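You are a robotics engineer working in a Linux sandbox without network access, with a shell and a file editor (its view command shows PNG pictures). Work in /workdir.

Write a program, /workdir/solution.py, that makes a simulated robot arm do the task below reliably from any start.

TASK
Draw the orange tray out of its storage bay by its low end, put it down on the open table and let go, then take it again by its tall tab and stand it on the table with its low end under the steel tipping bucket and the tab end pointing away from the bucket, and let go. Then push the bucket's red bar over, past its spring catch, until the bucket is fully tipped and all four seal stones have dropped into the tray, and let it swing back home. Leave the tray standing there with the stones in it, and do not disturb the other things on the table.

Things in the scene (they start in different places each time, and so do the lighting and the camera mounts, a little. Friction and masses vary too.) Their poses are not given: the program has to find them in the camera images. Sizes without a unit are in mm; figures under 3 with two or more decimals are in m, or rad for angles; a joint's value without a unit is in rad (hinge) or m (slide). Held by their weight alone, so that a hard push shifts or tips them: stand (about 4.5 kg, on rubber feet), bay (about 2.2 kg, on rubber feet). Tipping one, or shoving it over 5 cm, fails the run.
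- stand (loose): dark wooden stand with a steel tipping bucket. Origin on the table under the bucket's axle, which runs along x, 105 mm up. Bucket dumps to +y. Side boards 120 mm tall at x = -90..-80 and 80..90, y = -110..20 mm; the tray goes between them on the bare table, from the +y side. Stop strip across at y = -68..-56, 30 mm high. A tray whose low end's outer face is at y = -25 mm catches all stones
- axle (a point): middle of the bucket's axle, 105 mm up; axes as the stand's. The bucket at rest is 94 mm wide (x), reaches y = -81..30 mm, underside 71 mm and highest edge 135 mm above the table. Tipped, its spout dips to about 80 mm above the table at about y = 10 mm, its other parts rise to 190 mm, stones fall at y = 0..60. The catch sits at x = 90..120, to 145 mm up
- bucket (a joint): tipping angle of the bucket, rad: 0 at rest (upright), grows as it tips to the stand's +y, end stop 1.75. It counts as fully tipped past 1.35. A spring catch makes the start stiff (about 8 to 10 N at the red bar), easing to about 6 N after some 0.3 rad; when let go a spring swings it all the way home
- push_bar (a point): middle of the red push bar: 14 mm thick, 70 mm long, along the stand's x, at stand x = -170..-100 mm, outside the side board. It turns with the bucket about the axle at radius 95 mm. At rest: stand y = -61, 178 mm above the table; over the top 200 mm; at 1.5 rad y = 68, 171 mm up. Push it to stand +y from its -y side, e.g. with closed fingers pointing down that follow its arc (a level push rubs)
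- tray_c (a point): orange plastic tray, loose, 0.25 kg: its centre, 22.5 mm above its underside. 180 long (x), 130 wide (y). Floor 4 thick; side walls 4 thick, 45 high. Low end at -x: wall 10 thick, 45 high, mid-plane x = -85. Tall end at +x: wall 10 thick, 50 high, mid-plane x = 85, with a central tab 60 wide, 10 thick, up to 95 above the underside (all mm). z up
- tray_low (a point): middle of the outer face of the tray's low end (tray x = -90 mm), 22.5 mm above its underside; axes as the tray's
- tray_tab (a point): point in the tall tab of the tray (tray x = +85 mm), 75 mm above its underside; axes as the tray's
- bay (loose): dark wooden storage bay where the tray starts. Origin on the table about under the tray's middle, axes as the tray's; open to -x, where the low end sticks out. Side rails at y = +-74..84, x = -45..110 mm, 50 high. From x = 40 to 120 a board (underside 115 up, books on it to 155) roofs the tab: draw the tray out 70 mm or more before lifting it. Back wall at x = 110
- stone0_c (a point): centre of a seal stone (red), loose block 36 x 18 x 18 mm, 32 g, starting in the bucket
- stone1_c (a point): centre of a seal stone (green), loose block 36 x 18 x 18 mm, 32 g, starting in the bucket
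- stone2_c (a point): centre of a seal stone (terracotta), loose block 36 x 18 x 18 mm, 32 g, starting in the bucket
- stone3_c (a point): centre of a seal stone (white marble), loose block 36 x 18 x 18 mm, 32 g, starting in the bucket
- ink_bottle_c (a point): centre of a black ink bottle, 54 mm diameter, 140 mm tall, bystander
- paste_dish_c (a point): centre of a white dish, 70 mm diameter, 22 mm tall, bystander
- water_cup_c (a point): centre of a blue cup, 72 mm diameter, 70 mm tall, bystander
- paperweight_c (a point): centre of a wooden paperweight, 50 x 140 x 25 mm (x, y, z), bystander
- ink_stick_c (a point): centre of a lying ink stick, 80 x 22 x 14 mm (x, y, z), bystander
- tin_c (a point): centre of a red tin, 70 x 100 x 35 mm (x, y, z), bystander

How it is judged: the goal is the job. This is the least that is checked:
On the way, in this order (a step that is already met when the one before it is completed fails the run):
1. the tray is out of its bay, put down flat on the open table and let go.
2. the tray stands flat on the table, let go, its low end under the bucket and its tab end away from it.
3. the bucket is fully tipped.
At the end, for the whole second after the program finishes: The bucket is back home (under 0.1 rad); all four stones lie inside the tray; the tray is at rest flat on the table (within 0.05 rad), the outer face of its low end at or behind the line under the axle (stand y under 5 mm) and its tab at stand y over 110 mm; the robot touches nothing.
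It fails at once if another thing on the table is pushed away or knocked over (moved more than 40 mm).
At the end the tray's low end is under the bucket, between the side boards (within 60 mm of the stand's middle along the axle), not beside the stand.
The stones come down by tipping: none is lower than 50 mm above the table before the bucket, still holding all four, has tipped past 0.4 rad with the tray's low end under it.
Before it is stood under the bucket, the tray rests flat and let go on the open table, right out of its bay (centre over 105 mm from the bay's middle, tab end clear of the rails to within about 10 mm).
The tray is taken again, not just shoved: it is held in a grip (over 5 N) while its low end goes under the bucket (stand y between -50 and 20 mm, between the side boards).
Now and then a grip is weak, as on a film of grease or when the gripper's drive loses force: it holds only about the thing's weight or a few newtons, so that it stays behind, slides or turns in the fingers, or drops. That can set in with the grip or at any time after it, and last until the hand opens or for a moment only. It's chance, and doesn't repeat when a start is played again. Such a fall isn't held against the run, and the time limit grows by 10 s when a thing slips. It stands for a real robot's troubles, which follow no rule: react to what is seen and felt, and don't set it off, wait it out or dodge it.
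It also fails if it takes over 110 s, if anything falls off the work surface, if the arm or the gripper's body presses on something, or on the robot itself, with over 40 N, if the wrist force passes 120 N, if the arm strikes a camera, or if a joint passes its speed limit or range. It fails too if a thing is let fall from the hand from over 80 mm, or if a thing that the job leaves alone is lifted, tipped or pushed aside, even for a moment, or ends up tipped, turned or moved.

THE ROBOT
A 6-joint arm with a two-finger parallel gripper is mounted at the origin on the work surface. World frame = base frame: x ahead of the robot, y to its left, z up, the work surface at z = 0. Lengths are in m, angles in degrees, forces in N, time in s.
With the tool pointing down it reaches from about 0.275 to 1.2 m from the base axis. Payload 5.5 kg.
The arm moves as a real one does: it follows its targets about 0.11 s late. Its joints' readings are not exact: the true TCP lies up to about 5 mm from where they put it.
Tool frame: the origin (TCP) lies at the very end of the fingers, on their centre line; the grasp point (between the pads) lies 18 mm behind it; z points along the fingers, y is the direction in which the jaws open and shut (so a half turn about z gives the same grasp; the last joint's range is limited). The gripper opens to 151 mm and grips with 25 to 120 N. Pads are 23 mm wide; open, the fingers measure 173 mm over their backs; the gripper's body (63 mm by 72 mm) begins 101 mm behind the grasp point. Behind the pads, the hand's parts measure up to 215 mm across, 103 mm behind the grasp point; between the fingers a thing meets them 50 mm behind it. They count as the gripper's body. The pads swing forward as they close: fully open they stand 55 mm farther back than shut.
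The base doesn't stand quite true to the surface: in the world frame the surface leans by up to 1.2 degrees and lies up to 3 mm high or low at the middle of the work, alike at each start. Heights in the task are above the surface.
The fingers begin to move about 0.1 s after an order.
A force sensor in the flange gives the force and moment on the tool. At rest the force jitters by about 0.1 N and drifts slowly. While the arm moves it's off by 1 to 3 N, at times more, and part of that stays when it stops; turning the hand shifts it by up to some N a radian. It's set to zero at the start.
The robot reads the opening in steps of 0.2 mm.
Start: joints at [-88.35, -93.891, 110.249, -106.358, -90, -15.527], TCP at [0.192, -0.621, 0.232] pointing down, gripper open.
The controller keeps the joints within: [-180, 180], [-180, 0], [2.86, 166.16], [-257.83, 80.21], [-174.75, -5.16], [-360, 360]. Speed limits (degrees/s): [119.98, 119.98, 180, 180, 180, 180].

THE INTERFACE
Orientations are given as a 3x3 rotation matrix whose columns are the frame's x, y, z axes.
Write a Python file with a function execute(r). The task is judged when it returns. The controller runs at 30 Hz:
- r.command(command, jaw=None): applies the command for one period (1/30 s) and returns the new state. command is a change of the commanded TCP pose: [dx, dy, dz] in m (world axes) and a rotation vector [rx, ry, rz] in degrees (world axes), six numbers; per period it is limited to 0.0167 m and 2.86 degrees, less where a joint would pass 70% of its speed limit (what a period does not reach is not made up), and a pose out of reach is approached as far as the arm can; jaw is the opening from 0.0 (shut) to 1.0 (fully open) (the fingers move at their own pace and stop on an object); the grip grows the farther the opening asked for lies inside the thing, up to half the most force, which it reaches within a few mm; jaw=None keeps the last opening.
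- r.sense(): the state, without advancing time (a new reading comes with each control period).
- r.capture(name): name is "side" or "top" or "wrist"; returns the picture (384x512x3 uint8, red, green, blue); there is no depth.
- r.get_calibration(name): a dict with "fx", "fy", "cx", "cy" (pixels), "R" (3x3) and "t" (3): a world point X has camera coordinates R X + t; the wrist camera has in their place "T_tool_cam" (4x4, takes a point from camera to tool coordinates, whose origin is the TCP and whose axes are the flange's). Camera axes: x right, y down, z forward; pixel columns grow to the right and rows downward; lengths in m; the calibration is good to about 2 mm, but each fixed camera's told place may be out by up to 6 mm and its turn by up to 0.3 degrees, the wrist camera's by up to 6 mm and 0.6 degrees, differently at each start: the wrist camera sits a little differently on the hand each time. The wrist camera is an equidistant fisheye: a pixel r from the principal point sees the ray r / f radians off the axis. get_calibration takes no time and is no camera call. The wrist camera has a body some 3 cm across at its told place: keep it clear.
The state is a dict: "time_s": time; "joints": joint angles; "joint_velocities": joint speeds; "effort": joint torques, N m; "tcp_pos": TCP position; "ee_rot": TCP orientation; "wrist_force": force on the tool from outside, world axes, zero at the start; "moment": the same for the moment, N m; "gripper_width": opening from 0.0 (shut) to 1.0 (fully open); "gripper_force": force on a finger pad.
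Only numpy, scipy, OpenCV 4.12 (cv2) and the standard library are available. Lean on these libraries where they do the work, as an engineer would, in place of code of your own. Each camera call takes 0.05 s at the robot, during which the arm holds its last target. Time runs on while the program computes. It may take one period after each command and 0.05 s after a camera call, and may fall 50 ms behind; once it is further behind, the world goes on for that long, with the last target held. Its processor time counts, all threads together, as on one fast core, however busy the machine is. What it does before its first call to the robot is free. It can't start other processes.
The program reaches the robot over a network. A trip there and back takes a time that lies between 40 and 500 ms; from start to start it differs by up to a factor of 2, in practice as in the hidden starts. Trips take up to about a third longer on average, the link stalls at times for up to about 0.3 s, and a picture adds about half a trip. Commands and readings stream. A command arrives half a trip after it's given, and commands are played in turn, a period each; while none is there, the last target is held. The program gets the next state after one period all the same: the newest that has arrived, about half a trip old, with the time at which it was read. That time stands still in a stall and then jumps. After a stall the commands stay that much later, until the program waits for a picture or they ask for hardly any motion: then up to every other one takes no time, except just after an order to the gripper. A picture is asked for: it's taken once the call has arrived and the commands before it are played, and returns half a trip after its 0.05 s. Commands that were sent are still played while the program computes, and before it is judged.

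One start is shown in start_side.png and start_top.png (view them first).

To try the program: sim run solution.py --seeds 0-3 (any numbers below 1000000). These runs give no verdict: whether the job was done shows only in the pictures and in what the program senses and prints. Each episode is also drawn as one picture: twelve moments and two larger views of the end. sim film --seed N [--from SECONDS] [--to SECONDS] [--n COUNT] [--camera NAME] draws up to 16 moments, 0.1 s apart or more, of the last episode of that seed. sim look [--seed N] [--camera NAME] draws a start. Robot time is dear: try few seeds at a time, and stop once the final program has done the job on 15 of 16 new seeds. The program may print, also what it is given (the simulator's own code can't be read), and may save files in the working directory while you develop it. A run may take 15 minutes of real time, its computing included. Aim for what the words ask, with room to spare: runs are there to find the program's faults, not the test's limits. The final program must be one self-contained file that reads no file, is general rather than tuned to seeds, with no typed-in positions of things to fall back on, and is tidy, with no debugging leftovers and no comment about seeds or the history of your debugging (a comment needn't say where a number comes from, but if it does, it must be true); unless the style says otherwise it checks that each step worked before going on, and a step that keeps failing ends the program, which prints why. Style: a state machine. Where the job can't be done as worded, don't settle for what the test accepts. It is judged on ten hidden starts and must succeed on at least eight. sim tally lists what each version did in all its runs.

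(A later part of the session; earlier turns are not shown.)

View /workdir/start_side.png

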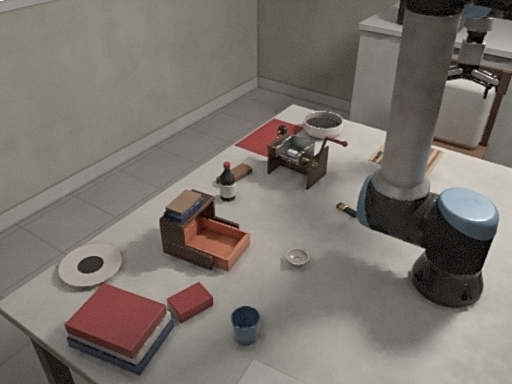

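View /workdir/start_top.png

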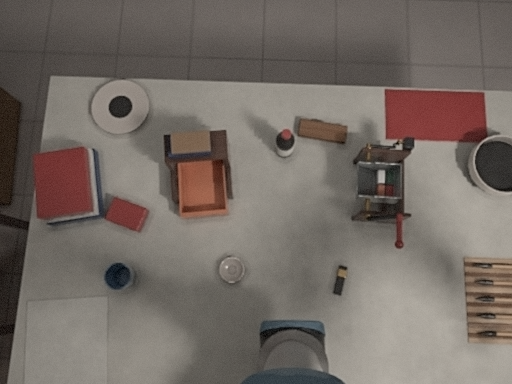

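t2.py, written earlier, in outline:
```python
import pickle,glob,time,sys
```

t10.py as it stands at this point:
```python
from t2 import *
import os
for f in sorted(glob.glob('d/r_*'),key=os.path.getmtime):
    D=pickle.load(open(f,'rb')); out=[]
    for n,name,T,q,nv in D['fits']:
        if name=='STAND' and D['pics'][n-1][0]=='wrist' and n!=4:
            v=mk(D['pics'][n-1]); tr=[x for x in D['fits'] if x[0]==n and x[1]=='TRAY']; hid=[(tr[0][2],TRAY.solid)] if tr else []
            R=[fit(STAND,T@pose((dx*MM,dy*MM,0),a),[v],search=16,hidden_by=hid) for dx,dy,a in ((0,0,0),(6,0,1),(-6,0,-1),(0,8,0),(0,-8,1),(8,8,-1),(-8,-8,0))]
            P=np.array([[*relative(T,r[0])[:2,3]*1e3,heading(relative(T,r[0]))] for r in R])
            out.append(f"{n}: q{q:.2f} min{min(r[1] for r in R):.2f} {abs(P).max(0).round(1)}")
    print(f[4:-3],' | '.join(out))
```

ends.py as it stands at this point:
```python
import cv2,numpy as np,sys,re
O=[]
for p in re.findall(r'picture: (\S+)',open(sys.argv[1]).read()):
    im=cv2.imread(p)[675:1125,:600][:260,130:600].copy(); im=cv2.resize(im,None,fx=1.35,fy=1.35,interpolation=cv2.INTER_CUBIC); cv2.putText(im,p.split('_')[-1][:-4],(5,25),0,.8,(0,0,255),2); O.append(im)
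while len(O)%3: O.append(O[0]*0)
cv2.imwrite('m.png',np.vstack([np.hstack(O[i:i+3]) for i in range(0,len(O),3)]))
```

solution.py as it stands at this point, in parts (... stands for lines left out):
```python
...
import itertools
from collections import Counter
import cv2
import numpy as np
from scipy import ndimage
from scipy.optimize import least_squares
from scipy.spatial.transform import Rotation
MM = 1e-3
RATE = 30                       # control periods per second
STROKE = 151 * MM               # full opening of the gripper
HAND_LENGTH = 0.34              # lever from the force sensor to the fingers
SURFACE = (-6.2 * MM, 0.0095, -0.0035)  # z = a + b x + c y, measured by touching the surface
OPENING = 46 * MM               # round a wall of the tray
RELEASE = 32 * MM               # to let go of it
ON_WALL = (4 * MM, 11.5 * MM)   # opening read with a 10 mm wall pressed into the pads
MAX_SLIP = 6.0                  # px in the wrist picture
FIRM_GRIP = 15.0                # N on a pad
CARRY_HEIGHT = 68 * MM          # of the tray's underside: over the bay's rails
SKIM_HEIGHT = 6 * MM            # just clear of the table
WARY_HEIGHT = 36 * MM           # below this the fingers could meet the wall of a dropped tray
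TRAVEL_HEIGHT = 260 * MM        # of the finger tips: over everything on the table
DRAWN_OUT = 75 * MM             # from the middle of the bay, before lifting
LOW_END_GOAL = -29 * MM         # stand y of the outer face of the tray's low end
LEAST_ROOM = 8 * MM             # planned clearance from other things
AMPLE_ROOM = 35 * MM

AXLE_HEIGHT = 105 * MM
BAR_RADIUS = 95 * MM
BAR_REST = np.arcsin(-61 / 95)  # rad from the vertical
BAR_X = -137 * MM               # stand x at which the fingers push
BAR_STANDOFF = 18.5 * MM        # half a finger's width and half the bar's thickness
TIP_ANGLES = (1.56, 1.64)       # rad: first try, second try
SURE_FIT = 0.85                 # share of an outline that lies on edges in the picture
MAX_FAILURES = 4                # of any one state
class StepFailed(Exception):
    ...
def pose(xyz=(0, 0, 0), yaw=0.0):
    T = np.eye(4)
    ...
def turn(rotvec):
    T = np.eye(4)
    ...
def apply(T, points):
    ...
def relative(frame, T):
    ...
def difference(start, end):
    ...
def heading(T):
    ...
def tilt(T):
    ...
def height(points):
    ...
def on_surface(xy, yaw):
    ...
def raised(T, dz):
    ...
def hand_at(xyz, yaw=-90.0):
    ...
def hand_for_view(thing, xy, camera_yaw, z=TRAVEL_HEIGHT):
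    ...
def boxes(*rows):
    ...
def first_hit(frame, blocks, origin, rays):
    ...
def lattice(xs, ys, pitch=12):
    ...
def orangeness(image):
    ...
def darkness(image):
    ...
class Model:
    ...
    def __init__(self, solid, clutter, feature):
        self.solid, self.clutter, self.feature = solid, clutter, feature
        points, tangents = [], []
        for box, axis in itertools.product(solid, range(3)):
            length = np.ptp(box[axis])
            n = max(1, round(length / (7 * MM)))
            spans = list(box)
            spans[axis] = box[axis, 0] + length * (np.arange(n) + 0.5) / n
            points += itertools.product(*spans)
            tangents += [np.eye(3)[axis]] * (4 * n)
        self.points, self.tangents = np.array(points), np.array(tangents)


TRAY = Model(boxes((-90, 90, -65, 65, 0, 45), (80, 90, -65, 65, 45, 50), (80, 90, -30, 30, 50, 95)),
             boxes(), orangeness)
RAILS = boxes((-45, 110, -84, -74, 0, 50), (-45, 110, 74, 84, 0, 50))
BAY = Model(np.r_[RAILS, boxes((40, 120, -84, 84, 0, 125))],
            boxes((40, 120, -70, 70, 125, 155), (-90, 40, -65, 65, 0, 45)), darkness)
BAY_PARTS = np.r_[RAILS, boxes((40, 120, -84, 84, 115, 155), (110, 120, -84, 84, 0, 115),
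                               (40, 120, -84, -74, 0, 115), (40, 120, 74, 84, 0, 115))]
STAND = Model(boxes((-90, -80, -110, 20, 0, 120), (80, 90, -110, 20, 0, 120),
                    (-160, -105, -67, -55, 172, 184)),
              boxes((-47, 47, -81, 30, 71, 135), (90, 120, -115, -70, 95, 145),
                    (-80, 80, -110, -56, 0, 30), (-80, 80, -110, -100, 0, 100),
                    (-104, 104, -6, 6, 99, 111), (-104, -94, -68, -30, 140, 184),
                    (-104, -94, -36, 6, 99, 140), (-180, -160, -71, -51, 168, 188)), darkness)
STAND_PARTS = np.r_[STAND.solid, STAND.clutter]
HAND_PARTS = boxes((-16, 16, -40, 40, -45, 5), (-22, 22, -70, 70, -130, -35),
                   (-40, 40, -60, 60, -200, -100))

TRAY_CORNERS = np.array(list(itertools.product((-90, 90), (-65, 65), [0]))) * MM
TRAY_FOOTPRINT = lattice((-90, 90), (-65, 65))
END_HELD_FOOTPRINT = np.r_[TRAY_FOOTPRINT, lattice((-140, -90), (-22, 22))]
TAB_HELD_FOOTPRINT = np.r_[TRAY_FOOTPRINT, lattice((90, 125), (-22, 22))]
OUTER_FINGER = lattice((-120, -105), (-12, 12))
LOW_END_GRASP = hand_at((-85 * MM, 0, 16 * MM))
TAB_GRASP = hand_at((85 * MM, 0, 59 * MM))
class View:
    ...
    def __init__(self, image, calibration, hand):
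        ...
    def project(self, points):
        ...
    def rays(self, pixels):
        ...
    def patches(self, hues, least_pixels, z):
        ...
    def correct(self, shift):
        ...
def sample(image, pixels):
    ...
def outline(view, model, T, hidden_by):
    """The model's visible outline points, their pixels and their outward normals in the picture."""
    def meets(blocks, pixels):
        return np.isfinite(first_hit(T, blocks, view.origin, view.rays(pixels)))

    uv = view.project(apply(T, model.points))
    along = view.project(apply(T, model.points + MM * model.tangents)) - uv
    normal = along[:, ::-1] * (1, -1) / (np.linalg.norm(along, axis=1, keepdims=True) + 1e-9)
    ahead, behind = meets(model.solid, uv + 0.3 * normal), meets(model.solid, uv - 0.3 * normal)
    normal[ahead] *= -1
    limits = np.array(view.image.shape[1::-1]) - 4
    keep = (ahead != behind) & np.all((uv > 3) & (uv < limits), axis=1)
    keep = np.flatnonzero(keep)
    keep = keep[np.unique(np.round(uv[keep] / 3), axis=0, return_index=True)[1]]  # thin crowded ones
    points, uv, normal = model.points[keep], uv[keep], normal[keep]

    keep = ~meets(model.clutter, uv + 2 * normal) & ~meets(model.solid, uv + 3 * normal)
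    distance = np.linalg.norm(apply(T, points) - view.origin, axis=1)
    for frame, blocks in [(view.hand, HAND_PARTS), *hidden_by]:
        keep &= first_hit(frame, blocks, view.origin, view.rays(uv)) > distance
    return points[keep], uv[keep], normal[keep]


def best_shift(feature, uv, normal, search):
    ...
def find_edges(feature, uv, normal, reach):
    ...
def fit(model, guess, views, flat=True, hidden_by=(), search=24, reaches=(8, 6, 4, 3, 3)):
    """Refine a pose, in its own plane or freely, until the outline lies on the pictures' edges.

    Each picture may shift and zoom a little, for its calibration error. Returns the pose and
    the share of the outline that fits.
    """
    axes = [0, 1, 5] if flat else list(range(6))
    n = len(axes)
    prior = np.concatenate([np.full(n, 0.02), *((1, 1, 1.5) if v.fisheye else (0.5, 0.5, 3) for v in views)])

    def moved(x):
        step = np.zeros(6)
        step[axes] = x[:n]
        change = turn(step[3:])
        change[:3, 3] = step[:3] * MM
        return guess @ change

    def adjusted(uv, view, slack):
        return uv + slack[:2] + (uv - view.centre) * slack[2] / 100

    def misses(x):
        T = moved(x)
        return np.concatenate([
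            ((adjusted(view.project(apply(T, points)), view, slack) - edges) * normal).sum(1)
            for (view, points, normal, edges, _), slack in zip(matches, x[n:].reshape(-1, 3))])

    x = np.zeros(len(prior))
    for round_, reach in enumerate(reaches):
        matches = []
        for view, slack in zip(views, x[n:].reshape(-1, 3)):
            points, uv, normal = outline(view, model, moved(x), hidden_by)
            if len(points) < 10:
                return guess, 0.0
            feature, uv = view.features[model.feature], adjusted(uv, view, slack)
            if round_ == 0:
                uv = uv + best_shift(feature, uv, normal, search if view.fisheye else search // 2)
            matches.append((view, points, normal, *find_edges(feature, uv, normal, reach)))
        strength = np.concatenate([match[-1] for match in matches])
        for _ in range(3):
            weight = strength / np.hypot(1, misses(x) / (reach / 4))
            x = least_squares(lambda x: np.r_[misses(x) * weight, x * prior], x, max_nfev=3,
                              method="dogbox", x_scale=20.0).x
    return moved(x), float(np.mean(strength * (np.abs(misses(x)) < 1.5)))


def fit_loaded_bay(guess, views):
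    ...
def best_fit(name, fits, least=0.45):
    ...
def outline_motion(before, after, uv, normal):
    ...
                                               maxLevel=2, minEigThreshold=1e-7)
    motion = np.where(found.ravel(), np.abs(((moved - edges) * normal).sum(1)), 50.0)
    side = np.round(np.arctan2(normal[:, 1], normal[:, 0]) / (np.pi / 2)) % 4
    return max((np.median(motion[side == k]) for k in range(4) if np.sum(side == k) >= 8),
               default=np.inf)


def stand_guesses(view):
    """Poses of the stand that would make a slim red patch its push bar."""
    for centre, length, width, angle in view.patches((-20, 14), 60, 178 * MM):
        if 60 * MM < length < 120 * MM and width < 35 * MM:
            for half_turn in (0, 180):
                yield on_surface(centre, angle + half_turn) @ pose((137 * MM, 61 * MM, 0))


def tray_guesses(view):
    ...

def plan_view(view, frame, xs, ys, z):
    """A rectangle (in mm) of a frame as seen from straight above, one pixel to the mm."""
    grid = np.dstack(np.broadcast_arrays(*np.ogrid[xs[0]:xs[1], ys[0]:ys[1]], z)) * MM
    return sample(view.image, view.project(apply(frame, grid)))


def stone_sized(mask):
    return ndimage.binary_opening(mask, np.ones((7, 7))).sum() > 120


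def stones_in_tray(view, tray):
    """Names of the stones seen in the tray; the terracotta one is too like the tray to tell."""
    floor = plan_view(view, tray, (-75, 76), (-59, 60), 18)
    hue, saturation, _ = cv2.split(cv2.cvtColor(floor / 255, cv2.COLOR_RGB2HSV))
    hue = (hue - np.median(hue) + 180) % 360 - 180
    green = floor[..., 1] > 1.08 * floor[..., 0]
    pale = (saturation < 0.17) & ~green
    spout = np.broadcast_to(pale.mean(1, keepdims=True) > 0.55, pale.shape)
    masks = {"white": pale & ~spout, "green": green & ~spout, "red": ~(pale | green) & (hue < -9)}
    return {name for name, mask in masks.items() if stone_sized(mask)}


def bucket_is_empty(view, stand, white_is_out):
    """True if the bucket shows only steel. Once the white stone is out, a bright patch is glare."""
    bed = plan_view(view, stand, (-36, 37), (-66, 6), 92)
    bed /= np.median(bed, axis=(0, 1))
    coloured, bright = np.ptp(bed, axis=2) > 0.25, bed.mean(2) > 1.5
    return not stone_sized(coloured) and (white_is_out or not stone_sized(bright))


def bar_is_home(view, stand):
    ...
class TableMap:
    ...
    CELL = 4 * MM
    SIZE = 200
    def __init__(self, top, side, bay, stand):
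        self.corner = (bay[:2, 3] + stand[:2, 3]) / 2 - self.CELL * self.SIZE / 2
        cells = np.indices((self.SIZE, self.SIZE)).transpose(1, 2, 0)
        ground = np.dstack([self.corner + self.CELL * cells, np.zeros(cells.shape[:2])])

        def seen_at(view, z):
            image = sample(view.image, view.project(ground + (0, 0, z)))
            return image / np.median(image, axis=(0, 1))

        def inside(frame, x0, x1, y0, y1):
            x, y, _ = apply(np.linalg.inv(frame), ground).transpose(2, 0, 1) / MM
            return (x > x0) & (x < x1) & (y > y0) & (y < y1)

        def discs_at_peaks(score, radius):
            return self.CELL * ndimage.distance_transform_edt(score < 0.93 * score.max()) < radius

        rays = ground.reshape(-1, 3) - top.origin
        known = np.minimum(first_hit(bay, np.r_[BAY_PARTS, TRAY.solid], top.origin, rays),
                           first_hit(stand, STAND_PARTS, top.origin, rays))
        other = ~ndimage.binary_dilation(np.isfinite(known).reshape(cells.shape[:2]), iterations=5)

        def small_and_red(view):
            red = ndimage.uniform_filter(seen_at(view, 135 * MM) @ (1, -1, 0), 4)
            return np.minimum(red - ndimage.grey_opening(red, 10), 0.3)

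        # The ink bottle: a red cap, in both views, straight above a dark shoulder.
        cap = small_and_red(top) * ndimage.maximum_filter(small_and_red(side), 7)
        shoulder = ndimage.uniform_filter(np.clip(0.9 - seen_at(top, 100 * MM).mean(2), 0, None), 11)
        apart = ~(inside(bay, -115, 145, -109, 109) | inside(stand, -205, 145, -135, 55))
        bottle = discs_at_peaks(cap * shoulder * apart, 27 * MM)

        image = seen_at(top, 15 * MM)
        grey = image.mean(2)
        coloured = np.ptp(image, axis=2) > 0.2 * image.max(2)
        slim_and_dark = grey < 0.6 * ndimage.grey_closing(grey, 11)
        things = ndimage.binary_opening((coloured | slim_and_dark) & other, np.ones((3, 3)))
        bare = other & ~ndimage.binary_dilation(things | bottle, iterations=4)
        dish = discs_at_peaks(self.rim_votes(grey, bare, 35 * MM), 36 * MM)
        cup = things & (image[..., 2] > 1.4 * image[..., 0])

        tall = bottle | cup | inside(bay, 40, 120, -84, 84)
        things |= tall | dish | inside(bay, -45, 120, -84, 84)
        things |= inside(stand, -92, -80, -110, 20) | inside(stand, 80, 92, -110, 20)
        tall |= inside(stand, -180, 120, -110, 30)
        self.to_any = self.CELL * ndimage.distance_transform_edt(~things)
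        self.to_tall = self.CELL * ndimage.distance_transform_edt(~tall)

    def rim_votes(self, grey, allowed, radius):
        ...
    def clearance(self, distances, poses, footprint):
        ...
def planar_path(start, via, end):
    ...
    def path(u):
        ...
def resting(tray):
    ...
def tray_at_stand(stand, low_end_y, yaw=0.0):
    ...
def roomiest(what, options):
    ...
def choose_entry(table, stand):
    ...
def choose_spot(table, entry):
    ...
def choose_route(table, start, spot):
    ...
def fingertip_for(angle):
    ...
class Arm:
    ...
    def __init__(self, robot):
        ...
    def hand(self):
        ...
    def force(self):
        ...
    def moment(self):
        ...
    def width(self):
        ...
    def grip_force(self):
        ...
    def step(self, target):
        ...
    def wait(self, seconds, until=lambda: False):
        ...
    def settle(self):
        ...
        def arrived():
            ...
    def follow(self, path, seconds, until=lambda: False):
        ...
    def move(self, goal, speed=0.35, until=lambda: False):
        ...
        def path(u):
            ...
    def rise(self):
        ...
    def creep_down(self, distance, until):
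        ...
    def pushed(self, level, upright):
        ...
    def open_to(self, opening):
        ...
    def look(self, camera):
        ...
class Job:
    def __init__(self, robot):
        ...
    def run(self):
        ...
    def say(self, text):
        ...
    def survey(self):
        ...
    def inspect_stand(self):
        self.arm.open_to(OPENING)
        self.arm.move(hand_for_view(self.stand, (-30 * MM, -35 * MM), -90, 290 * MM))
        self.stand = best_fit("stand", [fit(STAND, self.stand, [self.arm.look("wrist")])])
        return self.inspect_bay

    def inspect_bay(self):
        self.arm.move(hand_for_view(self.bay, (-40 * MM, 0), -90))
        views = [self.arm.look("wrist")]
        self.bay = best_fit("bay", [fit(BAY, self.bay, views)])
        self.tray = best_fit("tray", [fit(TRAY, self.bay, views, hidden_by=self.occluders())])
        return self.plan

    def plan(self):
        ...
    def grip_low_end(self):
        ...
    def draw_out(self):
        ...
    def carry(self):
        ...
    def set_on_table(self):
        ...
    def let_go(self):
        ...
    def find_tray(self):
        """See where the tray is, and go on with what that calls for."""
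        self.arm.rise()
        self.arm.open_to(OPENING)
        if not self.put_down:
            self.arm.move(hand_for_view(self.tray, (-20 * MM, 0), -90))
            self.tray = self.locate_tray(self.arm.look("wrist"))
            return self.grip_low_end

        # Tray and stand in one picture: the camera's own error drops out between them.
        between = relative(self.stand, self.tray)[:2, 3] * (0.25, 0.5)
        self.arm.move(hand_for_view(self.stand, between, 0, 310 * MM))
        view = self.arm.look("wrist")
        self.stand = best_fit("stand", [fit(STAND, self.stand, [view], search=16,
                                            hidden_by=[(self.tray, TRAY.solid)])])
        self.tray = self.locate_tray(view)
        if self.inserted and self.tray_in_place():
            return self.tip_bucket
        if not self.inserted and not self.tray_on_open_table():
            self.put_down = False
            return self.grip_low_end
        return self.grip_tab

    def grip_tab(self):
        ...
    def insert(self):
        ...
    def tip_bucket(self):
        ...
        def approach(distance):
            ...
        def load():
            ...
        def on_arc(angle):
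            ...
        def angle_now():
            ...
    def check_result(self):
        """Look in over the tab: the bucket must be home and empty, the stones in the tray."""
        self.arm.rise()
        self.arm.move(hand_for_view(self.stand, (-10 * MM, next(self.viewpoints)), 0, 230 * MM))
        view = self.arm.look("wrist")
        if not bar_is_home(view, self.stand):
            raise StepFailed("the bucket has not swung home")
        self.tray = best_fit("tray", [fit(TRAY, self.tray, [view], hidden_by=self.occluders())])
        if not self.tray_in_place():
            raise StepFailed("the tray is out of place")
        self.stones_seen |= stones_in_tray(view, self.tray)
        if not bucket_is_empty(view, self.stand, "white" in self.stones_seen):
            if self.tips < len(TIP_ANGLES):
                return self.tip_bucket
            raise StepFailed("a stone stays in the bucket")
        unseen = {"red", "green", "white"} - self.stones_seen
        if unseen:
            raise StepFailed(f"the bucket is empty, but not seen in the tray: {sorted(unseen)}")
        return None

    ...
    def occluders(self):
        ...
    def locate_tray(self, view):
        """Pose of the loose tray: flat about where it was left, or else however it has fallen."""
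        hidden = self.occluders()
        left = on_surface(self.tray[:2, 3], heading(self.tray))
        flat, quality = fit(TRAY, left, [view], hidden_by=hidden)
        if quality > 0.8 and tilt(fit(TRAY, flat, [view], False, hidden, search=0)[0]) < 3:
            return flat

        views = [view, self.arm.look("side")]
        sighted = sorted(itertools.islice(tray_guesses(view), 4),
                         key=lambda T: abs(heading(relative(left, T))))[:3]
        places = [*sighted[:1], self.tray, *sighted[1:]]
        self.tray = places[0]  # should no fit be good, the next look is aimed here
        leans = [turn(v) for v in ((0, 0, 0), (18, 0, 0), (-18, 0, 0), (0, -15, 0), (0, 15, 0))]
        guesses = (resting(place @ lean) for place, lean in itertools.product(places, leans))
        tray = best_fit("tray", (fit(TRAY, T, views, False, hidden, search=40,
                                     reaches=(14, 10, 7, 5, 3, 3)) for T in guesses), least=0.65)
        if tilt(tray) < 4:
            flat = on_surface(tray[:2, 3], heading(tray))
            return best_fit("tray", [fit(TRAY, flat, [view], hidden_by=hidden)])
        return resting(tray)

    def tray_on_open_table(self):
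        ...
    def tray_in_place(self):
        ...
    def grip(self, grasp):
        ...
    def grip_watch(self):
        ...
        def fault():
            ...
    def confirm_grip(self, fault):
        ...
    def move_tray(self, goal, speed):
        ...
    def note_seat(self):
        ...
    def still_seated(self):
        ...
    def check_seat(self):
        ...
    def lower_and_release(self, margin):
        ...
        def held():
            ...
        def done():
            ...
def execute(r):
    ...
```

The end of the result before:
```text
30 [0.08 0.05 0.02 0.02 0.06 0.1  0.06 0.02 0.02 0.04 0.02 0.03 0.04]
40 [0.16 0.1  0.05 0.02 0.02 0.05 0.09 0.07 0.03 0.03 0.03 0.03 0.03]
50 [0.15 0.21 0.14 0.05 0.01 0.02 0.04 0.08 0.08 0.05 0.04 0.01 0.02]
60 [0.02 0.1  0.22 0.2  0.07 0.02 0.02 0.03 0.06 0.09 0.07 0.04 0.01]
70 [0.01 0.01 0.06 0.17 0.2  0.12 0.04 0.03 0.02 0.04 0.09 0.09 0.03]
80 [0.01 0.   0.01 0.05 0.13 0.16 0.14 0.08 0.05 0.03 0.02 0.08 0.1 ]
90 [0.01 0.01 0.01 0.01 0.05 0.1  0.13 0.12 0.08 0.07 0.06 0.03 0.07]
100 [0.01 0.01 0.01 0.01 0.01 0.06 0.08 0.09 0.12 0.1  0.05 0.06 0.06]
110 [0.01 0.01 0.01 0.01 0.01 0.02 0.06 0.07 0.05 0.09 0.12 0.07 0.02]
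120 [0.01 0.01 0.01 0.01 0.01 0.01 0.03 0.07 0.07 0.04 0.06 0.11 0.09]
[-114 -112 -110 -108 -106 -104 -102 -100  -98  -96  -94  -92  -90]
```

```bash
cd /workdir; python3 - <<'E'
exec(open('ed.py').read())
between("STAND = Model(","HAND_PARTS",'''STAND = Model(boxes((-90, -80, -110, 20, 0, 120), (80, 90, -110, 20, 0, 120),       # side boards
                    (-80, 80, -110, -100, 0, 60), (-160, -105, -67, -55, 172, 184)),  # back, bar
              boxes((-47, 47, -81, 30, 71, 135), (-104, 104, -6, 6, 99, 111),       # bucket, axle
                    (90, 120, -115, -70, 95, 145), (90, 104, -70, 0, 100, 125),     # catch
                    (-80, 80, -68, -56, 0, 30), (-80, 80, -100, 15, -2, -1),        # strip, shade
                    (-104, -94, -68, -30, 140, 184), (-104, -94, -36, 6, 99, 140),  # lever
                    (-180, -160, -71, -51, 168, 188)), darkness)                    # knob
STAND_PARTS = np.r_[STAND.solid, STAND.clutter]
''')
rep("def stand_guesses",'''def refit(name, model, known, view, hidden_by=()):
    """Pose of a thing whose place is known to about a centimetre, tried from starts round it."""
    starts = [(0, 0, 20), (0, 0, 0), (7, 0, 4), (-7, 0, 4), (0, 7, 4), (0, -7, 4)]
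    return best_fit(name, (fit(model, known @ pose((dx * MM, dy * MM, 0)), [view],
                               hidden_by=hidden_by, search=search) for dx, dy, search in starts))


def stand_guesses''')
rep('best_fit("stand", [fit(STAND, self.stand, [self.arm.look("wrist")])])','refit("stand", STAND, self.stand, self.arm.look("wrist"))')
between('''        views = [self.arm.look("wrist")]''',"        return self.plan",'''        view = self.arm.look("wrist")
        self.bay = refit("bay", BAY, self.bay, view)
        self.tray = refit("tray", TRAY, self.bay, view, self.occluders())
''')
between('''        self.stand = best_fit("stand", [fit(STAND, self.stand, [view], search''',"        self.tray = self.locate_tray(view)",'''        self.stand = refit("stand", STAND, self.stand, view, [(self.tray, TRAY.solid)])
''')
rep('best_fit("tray", [fit(TRAY, self.tray, [view], hidden_by=self.occluders())])','refit("tray", TRAY, self.tray, view, self.occluders())')
rep('best_fit("tray", [fit(TRAY, flat, [view], hidden_by=hidden)])','refit("tray", TRAY, flat, view, hidden)')
rep("    prior = np.concatenate([np.full(n, 0.02), *((1, 1, 1.5) if v.fisheye else (0.5, 0.5, 3) for v in views)])","    stiffness = [(1, 1, 1.5) if view.fisheye else (0.5, 0.5, 3) for view in views]\n    prior = np.concatenate([np.full(n, 0.02), *stiffness])")
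save()
E
cat > t10.py <<'E'
from t2 import *
import os
rng=np.random.default_rng(0); _bf=best_fit; Q=[]
def best_fit(n,f,least=.45):
    def g():
        for x in f: Q.append(x[1]); yield x
    return _bf(n,g(),0)
import t2; t2.best_fit=best_fit
for f in sorted(glob.glob('d/r_*')):
    D=pickle.load(open(f,'rb')); out=[]; seen=set()
    for n,name,T,q,nv in sorted(D['fits'],key=lambda x:(x[0],-x[3])):
        if D['pics'][n-1][0]=='wrist' and not(n==4 and name=='STAND') and (n,name) not in seen and q>.62 and nv==1:
            seen.add((n,name)); v=mk(D['pics'][n-1]); tr=[x for x in D['fits'] if x[0]==n and x[1]=='TRAY']
            hid={'STAND':[(tr[0][2],TRAY.solid)] if tr else [],'BAY':[],'TRAY':[(D['bay'],BAY_PARTS),(D['stand'],STAND_PARTS)]}[name]
            T=on_surface(T[:2,3],heading(T)); P=[];qs=[]
            for k in range(7):
                Q.clear(); R=refit('',globals()[name],T@pose((*rng.uniform(-15,15,2)*MM,0),rng.uniform(-2,2)),v,hid); qs.append(max(Q)); P.append([*relative(T,R)[:2,3]*1e3,heading(relative(T,R))])
            P=np.array(P); sp=np.ptp(P,axis=0); out.append(f"{n}{name[0]} {min(qs):.2f} d{np.hypot(*P.mean(0)[:2]):.0f}"+(f" SPREAD{sp.round(1)}" if sp.max()>1.5 else ''))
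    print(f[4:-3],' | '.join(out))
E
python3 t10.py; python3 t2.py 'd/p[13]_*' | awk '{print $1,$2,$3,$4,$5,$6,$7}' | paste - - -
```

```text
102798 3S 0.95 d1 | 4T 0.99 d2 | 4B 0.97 d0 | 12T 1.00 d0 | 12S 0.98 d1 | 15T 0.96 d2 | 15S 1.00 d1 | 18T 0.97 d2 | 18S 1.00 d1 | 21T 0.90 d2
107006 3S 0.96 d1 | 4T 0.98 d1 | 4B 0.93 d0 | 8T 1.00 d1 | 8S 0.86 d2 | 11T 0.93 d1 | 11S 0.93 d1 | 12T 0.86 d1
113114 3S 0.94 d1 | 4T 0.98 d0 | 4B 0.97 d1 | 8T 1.00 d1 | 8S 0.90 d1 | 11T 0.86 d0 | 11S 0.93 d0 | 12T 0.81 d1
117338 3S 0.94 d1 | 4T 0.97 d1 | 4B 0.96 d0 | 12T 1.00 d1 | 12S 0.88 d1 | 15T 0.90 d1 | 15S 0.90 d1 | 18S 0.97 d1 | 18T 0.90 d1 | 21T 0.77 d1
127308 3S 0.95 d1 | 4T 0.97 d1 | 4B 0.95 d1 | 8T 0.98 d1 | 8S 0.89 d1 | 11T 0.97 d0 | 11S 0.96 d1 | 12T 0.91 d1
130470 3S 0.88 d1 | 4T 1.00 d1 | 4B 0.99 d1 | 12T 1.00 d2 | 12S 0.81 d1 | 14T 0.99 d1 | 14S 0.65 d1 | 17T 0.94 d0 | 17S 0.92 d1 | 18T 0.89 d0
31653 3S 0.98 d0 | 4B 0.99 d1 | 4T 0.86 d1 | 6T 0.91 d2 | 9T 0.98 d1 | 13T 1.00 d2 | 13S 0.79 d1 | 16S 0.92 d1 | 16T 0.88 d1 | 17T 0.81 d1
38291 3S 0.96 d2 | 4T 1.00 d0 | 4B 0.96 d2 | 8T 0.99 d2 | 8S 0.81 d0 | 12T 0.87 d1 | 12S 0.94 d1 | 13T 0.93 d3
50300 3S 0.96 d2 | 4T 0.98 d0 | 4B 0.97 d1 | 8T 0.97 d2 | 8S 0.86 d0 | 11T 0.90 d0 | 11S 0.92 d1 | 12T 0.89 d0
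52048 3S 0.95 d0 | 4T 1.00 d1 | 4B 0.99 d1 | 12T 0.99 d1 | 12S 0.84 d1 | 15T 0.92 d2 | 15S 0.93 d1 | 16T 0.79 d2
72362 3S 0.99 d1 | 4T 0.99 d1 | 4B 0.76 d1 | 8T 0.96 d1 | 8S 0.93 d1 | 11T 0.92 d1 | 11S 0.97 d1 | 12T 0.87 d2
82311 3S 0.93 d0 | 4T 0.95 d1 | 4B 0.92 d0 | 8T 1.00 d1 | 8S 0.90 d1 | 11T 0.96 d2 | 11S 0.88 d1 | 12T 0.91 d1
82857 3S 0.99 d1 | 4T 1.00 d2 | 4B 0.98 d0 | 8T 0.96 d1 | 8S 0.89 d1 | 11S 0.93 d0 | 11T 0.89 d1 | 12T 0.87 d1
83807 3S 0.96 d2 | 4T 0.96 d1 | 4B 0.94 d2 | 8T 1.00 d2 | 8S 0.89 d1 | 12T 0.87 d2 | 12S 0.96 d1 | 13T 0.85 d1
107006 9 -5 [0.74 0.06] [0.38 0.18]	127308 -9 -7 [0.74 0.06] [0.38 0.13]	82857 -10 -2 [0.74 0.04] [0.41 0.15]
102798 6 5 [0.75 0.06] [0.43 0.13]	106192 -8 -6 [0.74 0.06] [0.4 0.16]	106231 -4 -8 [0.74 0.05] [0.37 0.15]
109213 11 -6 [0.73 0.04] [0.41 0.15]	112533 5 -4 [0.74 0.03] [0.39 0.23]	116662 -7 -8 [0.73 0.06] [0.39 0.16]
117338 6 3 [0.72 0.03] [0.4 0.16]	124676 0 7 [0.74 0.06] [0.41 0.15]	129240 5 3 [0.75 0.03] [0.37 0.17]
130470 -5 -9 [0.74 0.06] [0.42 0.12]	142803 -2 5 [0.74 0.03] [0.37 0.13]	165876 -9 -3 [0.74 0.05] [0.39 0.14]
31653 -5 10 [0.73 0.05] [0.4 0.15]	31704 -3 -5 [0.73 0.03] [0.41 0.16]	35969 -5 10 [0.74 0.06] [0.38 0.14]
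38291 -9 2 [0.73 0.05] [0.39 0.14]	39938 5 -4 [0.74 0.04] [0.49 0.38]	44261 -9 -11 [0.72 0.06] [0.4 0.19]
47629 2 -10 [0.74 0.05] [0.4 0.13]	50013 8 1 [0.74 0.03] [0.38 0.14]	50300 -7 8 [0.74 0.04] [0.4 0.16]
52048 -2 -1 [0.74 0.05] [0.38 0.15]	56178 0 -9 [0.74 0.05] [0.42 0.13]	56827 4 8 [0.74 0.04] [0.4 0.15]
57676 -10 1 [0.73 0.05] [0.41 0.13]	59603 9 -5 [0.74 0.04] [0.37 0.14]	59762 7 -10 [0.74 0.04] [0.39 0.13]
63117 -9 5 [0.75 0.03] [0.4 0.17]	70107 -2 -2 [0.73 0.05] [0.37 0.15]	70846 3 8 [0.73 0.03] [0.38 0.15]
73557 -9 9 [0.74 0.06] [0.37 0.18]	74714 5 9 [0.74 0.03] [0.41 0.14]	75418 10 -9 [0.74 0.04] [0.38 0.14]
77659 -5 -1 [0.74 0.04] [0.39 0.16]	79670 7 -7 [0.74 0.04] [0.37 0.14]	80061 -9 3 [0.74 0.04] [0.41 0.16]
82125 -9 -7 [0.73 0.04] [0.45 0.26]	82311 3 -4 [0.75 0.04] [0.36 0.15]	83470 3 -4 [0.74 0.04] [0.39 0.15]
84602 4 7 [0.73 0.05] [0.38 0.15]	85237 -8 9 [0.75 0.05] [0.39 0.17]	86730 -4 -1 [0.74 0.04] [0.41 0.13]
88245 -5 0 [0.74 0.06] [0.41 0.13]	89138 -3 -7 [0.74 0.06] [0.39 0.17]	92530 1 -6 [0.72 0.06] [0.39 0.15]
94580 -4 -6 [0.74 0.07] [0.38 0.15]	95420 4 9 [0.73 0.05] [0.39 0.13]
```

```bash
cd /workdir; python3 - <<'E'
exec(open('ed.py').read())
rep("        dish = discs_at_peaks(self.rim_votes(grey, bare, 35 * MM), 36 * MM)\n","""        pale = np.minimum(ndimage.uniform_filter(grey, 11) / ndimage.uniform_filter(grey, 31), 0.95)
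        dish = discs_at_peaks(self.rim_votes(grey, bare, 35 * MM) * pale ** 2, 36 * MM)
""")
save()
E
python3 t2.py 'd/[pr][13_]*' | awk '{print $6,$7,$(NF-4),$(NF-2)}' | paste - - - - - -; python3 - <<'E'
from t2 import *
for f in sorted(glob.glob('d/r_*')):
    D=pickle.load(open(f,'rb')); seen=set(); o=[]; hid=[(D['bay'],BAY_PARTS),(D['stand'],STAND_PARTS)]
    for n,name,T,q,nv in sorted(D['fits'],key=lambda x:(x[0],-x[3])):
        if name=='TRAY' and D['pics'][n-1][0]=='wrist' and n not in seen and n>4 and D['pics'][n-1][3]['tcp_pos'][2]>.25:
            seen.add(n); v=mk(D['pics'][n-1]); F,q=fit(TRAY,on_surface(T[:2,3],heading(T)),[v],hidden_by=hid); o.append((round(q,2),round(float(tilt(fit(TRAY,F,[v],False,hid,search=0)[0])),1)))
    print(f[4:-3],o)
D=pickle.load(open('d/r_52048.pk','rb')); j=Job.__new__(Job); j.bay,j.stand=D['bay'],D['stand']; j.tray=[x for x in D['fits'] if x[0]==7][0][2]
class A:
    def look(s,c): return mk(D['pics'][7])
j.arm=A(); T=j.locate_tray(mk(D['pics'][6])); old=max([x for x in D['fits'] if x[0]==8],key=lambda x:x[3])[2]; print(tilt(T),tilt(old),difference(resting(old),T).round(3))
E
```

```text
[0.38 0.18] 35 35	[0.38 0.13] 35 35	[0.41 0.15] 30 39	[0.43 0.13] 35 35	[0.4 0.16] 25 26	[0.37 0.15] 37 35
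[0.41 0.15] 38 34	[0.42 0.12] 35 35	[0.39 0.16] 31 35	[0.4 0.16] 36 35	[0.4 0.16] 34 37	[0.37 0.17] 34 35
[0.42 0.12] 28 35	[0.37 0.13] 36 35	[0.38 0.14] 21 26	[0.39 0.15] 27 48	[0.41 0.16] 31 43	[0.38 0.14] 35 35
[0.39 0.14] 22 25	[0.38 0.13] 36 35	[0.4 0.19] 21 27	[0.4 0.13] 28 36	[0.38 0.14] 34 35	[0.4 0.16] 32 36
[0.38 0.15] 35 35	[0.42 0.13] 36 36	[0.4 0.15] 35 36	[0.41 0.13] 34 35	[0.37 0.14] 36 35	[0.39 0.13] 36 34
[0.4 0.17] 25 32	[0.37 0.15] 34 35	[0.38 0.15] 36 35	[0.37 0.18] 27 29	[0.41 0.14] 35 35	[0.38 0.14] 37 34
[0.39 0.16] 35 35	[0.37 0.14] 36 35	[0.41 0.16] 31 35	[0.4 0.13] 17 17	[0.36 0.15] 34 37	[0.39 0.15] 34 35
[0.38 0.15] 34 35	[0.39 0.17] 32 40	[0.41 0.13] 37 35	[0.41 0.13] 26 21	[0.39 0.17] 35 35	[0.39 0.15] 35 35
[0.38 0.15] 35 35	[0.39 0.13] 37 35	[0.43 0.13] 35 35	[0.38 0.18] 35 35	[0.4 0.14] 28 41	[0.4 0.16] 36 35
[0.38 0.13] 35 35	[0.42 0.12] 28 35	[0.39 0.15] 27 48	[0.39 0.14] 22 25	[0.4 0.16] 32 36	[0.38 0.15] 35 35
[0.4 0.12] 23 26	[0.36 0.15] 34 37	[0.41 0.15] 28 35	[0.39 0.16] 37 35		
102798 [(0.97, 1.2), (1.0, 1.5), (0.97, 0.5), (0.97, 0.9)]
107006 [(1.0, 1.8), (0.93, 0.7)]
113114 [(1.0, 1.0), (0.86, 0.7)]
117338 [(0.69, 23.7), (1.0, 1.3), (0.91, 0.7), (0.9, 0.6)]
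127308 [(0.98, 0.9), (0.97, 0.2)]
130470 [(0.18, 12.7), (1.0, 1.8), (0.99, 0.8), (0.95, 1.1)]
31653 [(0.91, 1.7), (0.98, 1.1), (1.0, 2.8), (0.88, 0.5)]
38291 [(0.99, 1.4), (0.87, 0.6)]
50300 [(0.97, 0.7), (0.9, 0.9)]
52048 [(0.58, 18.5), (0.99, 1.0), (0.93, 0.7)]
72362 [(0.96, 0.8), (0.92, 0.8)]
82311 [(1.0, 1.3), (0.96, 0.8)]
82857 [(0.96, 0.7), (0.9, 1.1)]
83807 [(1.0, 1.1), (0.87, 0.7)]
16.939450746089694 17.031374744233563 [ 0.     0.001 -0.    -0.108  0.032 -0.043]
```

```bash
cd /workdir; sim run solution.py --seeds 300-307 > o3.txt; grep -E "^seed.*(ran|fail)|peaks|failed|giving|done|Error|Trace" o3.txt; grep "low end" o3.txt | awk 'NR%2==0'; python3 ends.py o3.txt
```

View /workdir/m.png

```text
seed 300: ran (61.7 s, 2.08 s of it while the program computed)
  peaks (forces smoothed over 0.04 s; joint_speed as a share of its limit): {'wrist_N': 13.22, 'joint_speed': 0.44}
      54.1 s  check_result failed: the bucket is empty, but not seen in the tray: ['green']
      55.8 s  check_result failed: the bucket is empty, but not seen in the tray: ['green']
      57.7 s  check_result failed: the bucket is empty, but not seen in the tray: ['green']
      59.1 s  check_result failed: the bucket is empty, but not seen in the tray: ['green']
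      59.1 s  giving up, check_result keeps failing: the bucket is empty, but not seen in the tray: ['green']
seed 301: ran (62.13 s, 3.58 s of it while the program computed)
  peaks (forces smoothed over 0.04 s; joint_speed as a share of its limit): {'wrist_N': 11.2, 'joint_speed': 0.44}
      54.5 s  check_result failed: the bucket is empty, but not seen in the tray: ['green']
      56.1 s  check_result failed: the bucket is empty, but not seen in the tray: ['green']
      58.0 s  check_result failed: the bucket is empty, but not seen in the tray: ['green']
      59.6 s  check_result failed: the bucket is empty, but not seen in the tray: ['green']
      59.6 s  giving up, check_result keeps failing: the bucket is empty, but not seen in the tray: ['green']
seed 302: ran (55.2 s, 1.5 s of it while the program computed)
  peaks (forces smoothed over 0.04 s; joint_speed as a share of its limit): {'wrist_N': 12.26, 'joint_speed': 0.43}
      53.6 s  done: the bucket is empty and home, the tray stands under it with stones in it
seed 303: ran (58.79 s, 3.15 s of it while the program computed)
  peaks (forces smoothed over 0.04 s; joint_speed as a share of its limit): {'wrist_N': 11.9, 'joint_speed': 0.46}
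      57.4 s  done: the bucket is empty and home, the tray stands under it with stones in it
seed 304: ran (63.49 s, 1.35 s of it while the program computed)
  peaks (forces smoothed over 0.04 s; joint_speed as a share of its limit): {'wrist_N': 12.11, 'joint_speed': 0.44}
      11.3 s  draw_out failed: the grip has gone weak
      62.1 s  done: the bucket is empty and home, the tray stands under it with stones in it
seed 305: ran (54.27 s, 1.57 s of it while the program computed)
  peaks (forces smoothed over 0.04 s; joint_speed as a share of its limit): {'wrist_N': 11.8, 'joint_speed': 0.43}
      52.7 s  done: the bucket is empty and home, the tray stands under it with stones in it
seed 306: ran (60.61 s, 1.59 s of it while the program computed)
  peaks (forces smoothed over 0.04 s; joint_speed as a share of its limit): {'wrist_N': 13.15, 'joint_speed': 0.45}
      11.0 s  draw_out failed: the grip has gone weak
      59.2 s  done: the bucket is empty and home, the tray stands under it with stones in it
seed 307: ran (60.03 s, 3.06 s of it while the program computed)
  peaks (forces smoothed over 0.04 s; joint_speed as a share of its limit): {'wrist_N': 13.23, 'joint_speed': 0.44}
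      58.4 s  done: the bucket is empty and home, the tray stands under it with stones in it
      54.1 s  low end at stand x -1 mm, y -41 mm, turned -0.0 deg
      57.7 s  low end at stand x -1 mm, y -38 mm, turned -0.1 deg
      38.1 s  low end at stand x -0 mm, y -31 mm, turned -0.1 deg
      56.1 s  low end at stand x 1 mm, y -30 mm, turned -0.1 deg
      59.6 s  low end at stand x 0 mm, y -33 mm, turned -0.1 deg
      53.6 s  low end at stand x -1 mm, y -37 mm, turned -0.3 deg
      57.4 s  low end at stand x -3 mm, y -38 mm, turned -0.3 deg
      62.1 s  low end at stand x -2 mm, y -32 mm, turned -0.0 deg
      52.7 s  low end at stand x 2 mm, y -36 mm, turned 0.1 deg
      59.2 s  low end at stand x -2 mm, y -39 mm, turned -0.1 deg
      58.4 s  low end at stand x 4 mm, y -41 mm, turned 0.5 deg
```

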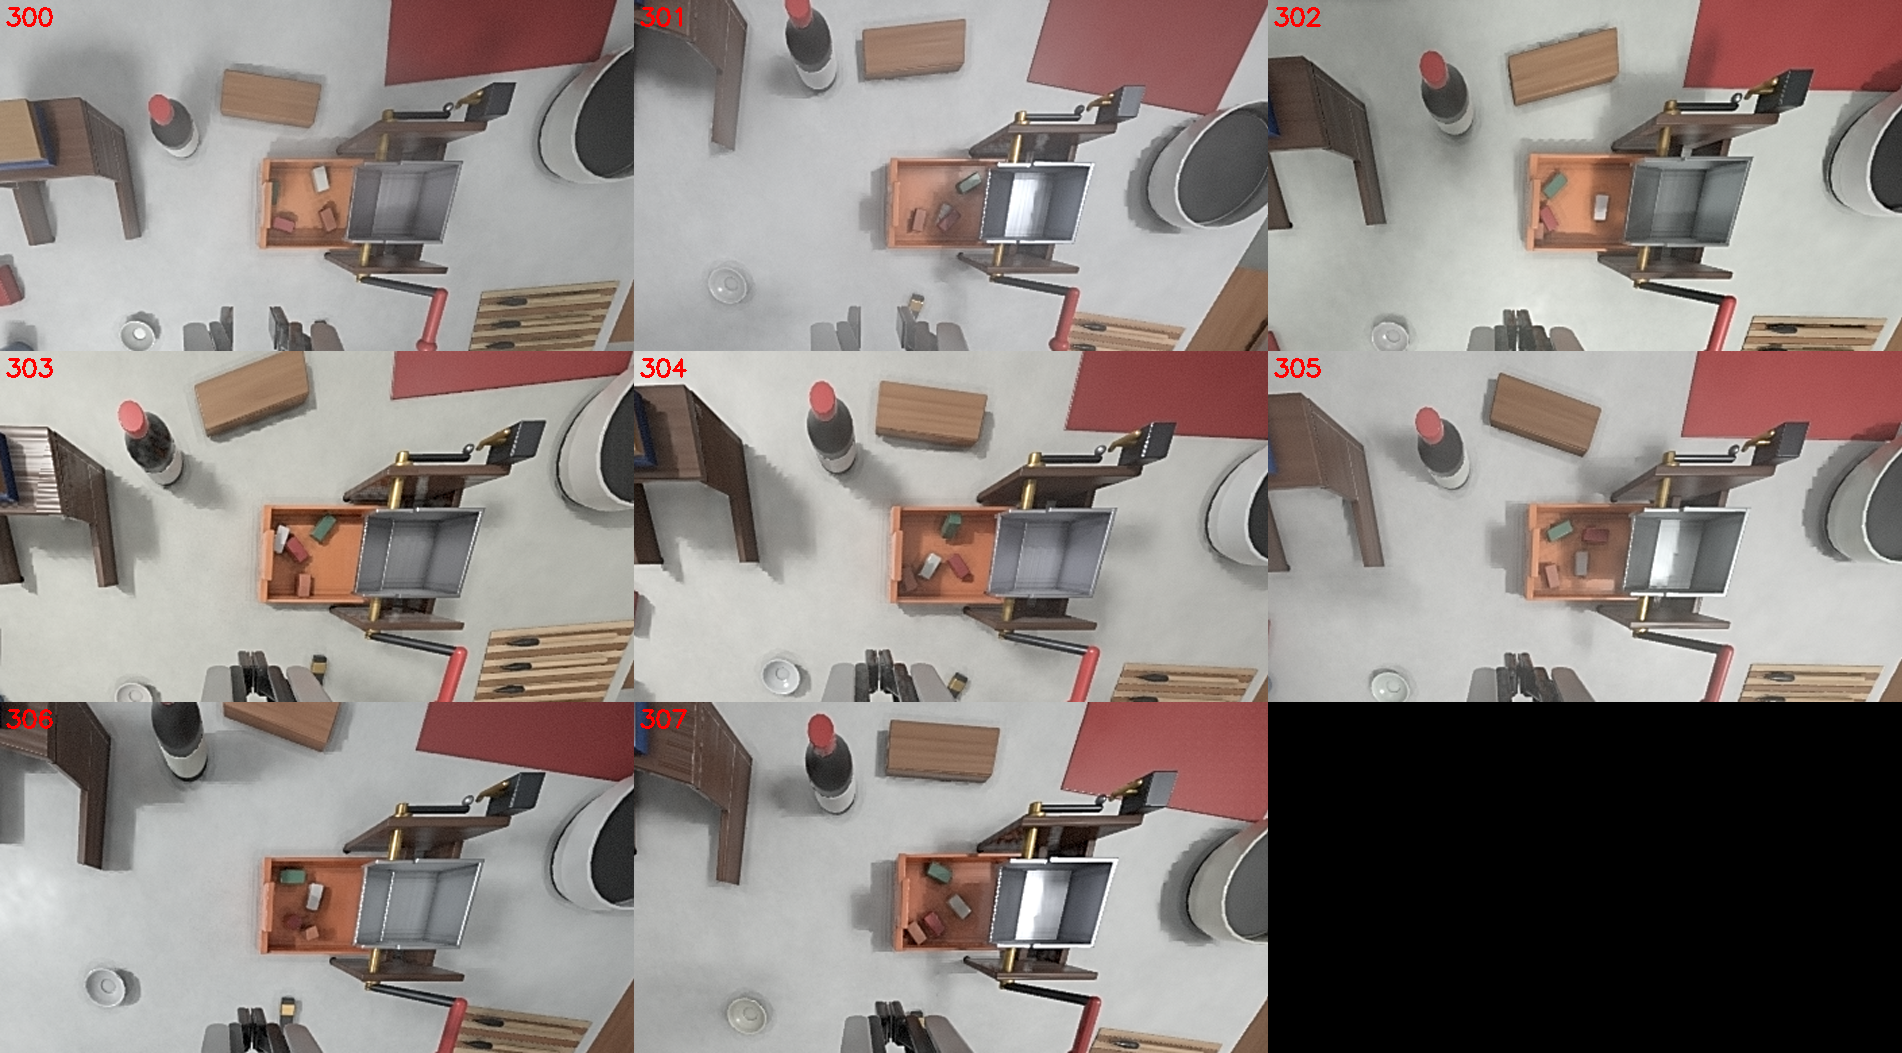

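```bash
cd /workdir; python3 - <<'E'
exec(open('ed.py').read())
rep("np.ones((7, 7))).sum() > 120","np.ones((size, size))).sum() > 2.5 * size ** 2")
rep("def stone_sized(mask):","def stone_sized(mask, size=7):")
between("    green = floor[..., 1] > 1.08","def bucket_is_empty",'''    pale = saturation < 0.17
    spout = pale.mean(1, keepdims=True) > 0.55
    greenness = floor[..., 1] / np.maximum(floor[..., 0], floor[..., 2])
    masks = {"white": pale & (greenness < 1.04), "green": greenness > 1.04, "red": ~pale & (hue < -9)}
    return {name for name, mask in masks.items() if stone_sized(mask & ~spout, 5)}


''')
rep("(-75, 76), (-59, 60), 18","(-75, 81), (-61, 62), 18")
rep("LOW_END_GOAL = -29","LOW_END_GOAL = -27")
save()
E
python3 - <<'E'
from t2 import *
for f in sorted(glob.glob('d/r_*')):
    D=pickle.load(open(f,'rb')); W=[mk(p) for p in D['pics'] if p[0]=='wrist']; w=W[-1]
    T=refit('',TRAY,D['tray'],w,[(D['stand'],STAND_PARTS)]); fl=plan_view(w,T,(-75,81),(-61,62),18); g=fl[...,1]/np.maximum(fl[...,0],fl[...,2]); lab,n=ndimage.label(ndimage.binary_opening(g>1.04,np.ones((5,5))))
    print(f[4:-3],sorted(stones_in_tray(w,T)),np.bincount(lab.ravel())[1:],bucket_is_empty(w,D['stand'],True),bucket_is_empty([x for x in W if x.hand[2,3]>.27][-1],D['stand'],True))
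E
```

```text
102798 ['green', 'red', 'white'] [465] True False
107006 ['green', 'red', 'white'] [349] True False
113114 ['green', 'red', 'white'] [548] True False
117338 ['green', 'red', 'white'] [478] True False
127308 ['green', 'red', 'white'] [499] True False
130470 ['green', 'red', 'white'] [503] True False
31653 ['green', 'red', 'white'] [504] True False
38291 ['green', 'red', 'white'] [379] True False
50300 ['green', 'red', 'white'] [359] True False
52048 ['green', 'red', 'white'] [432] True False
72362 ['green', 'red', 'white'] [445] True False
82311 ['green', 'red', 'white'] [548] True False
82857 ['green', 'red', 'white'] [444] True False
83807 ['green', 'red', 'white'] [423] True False
```

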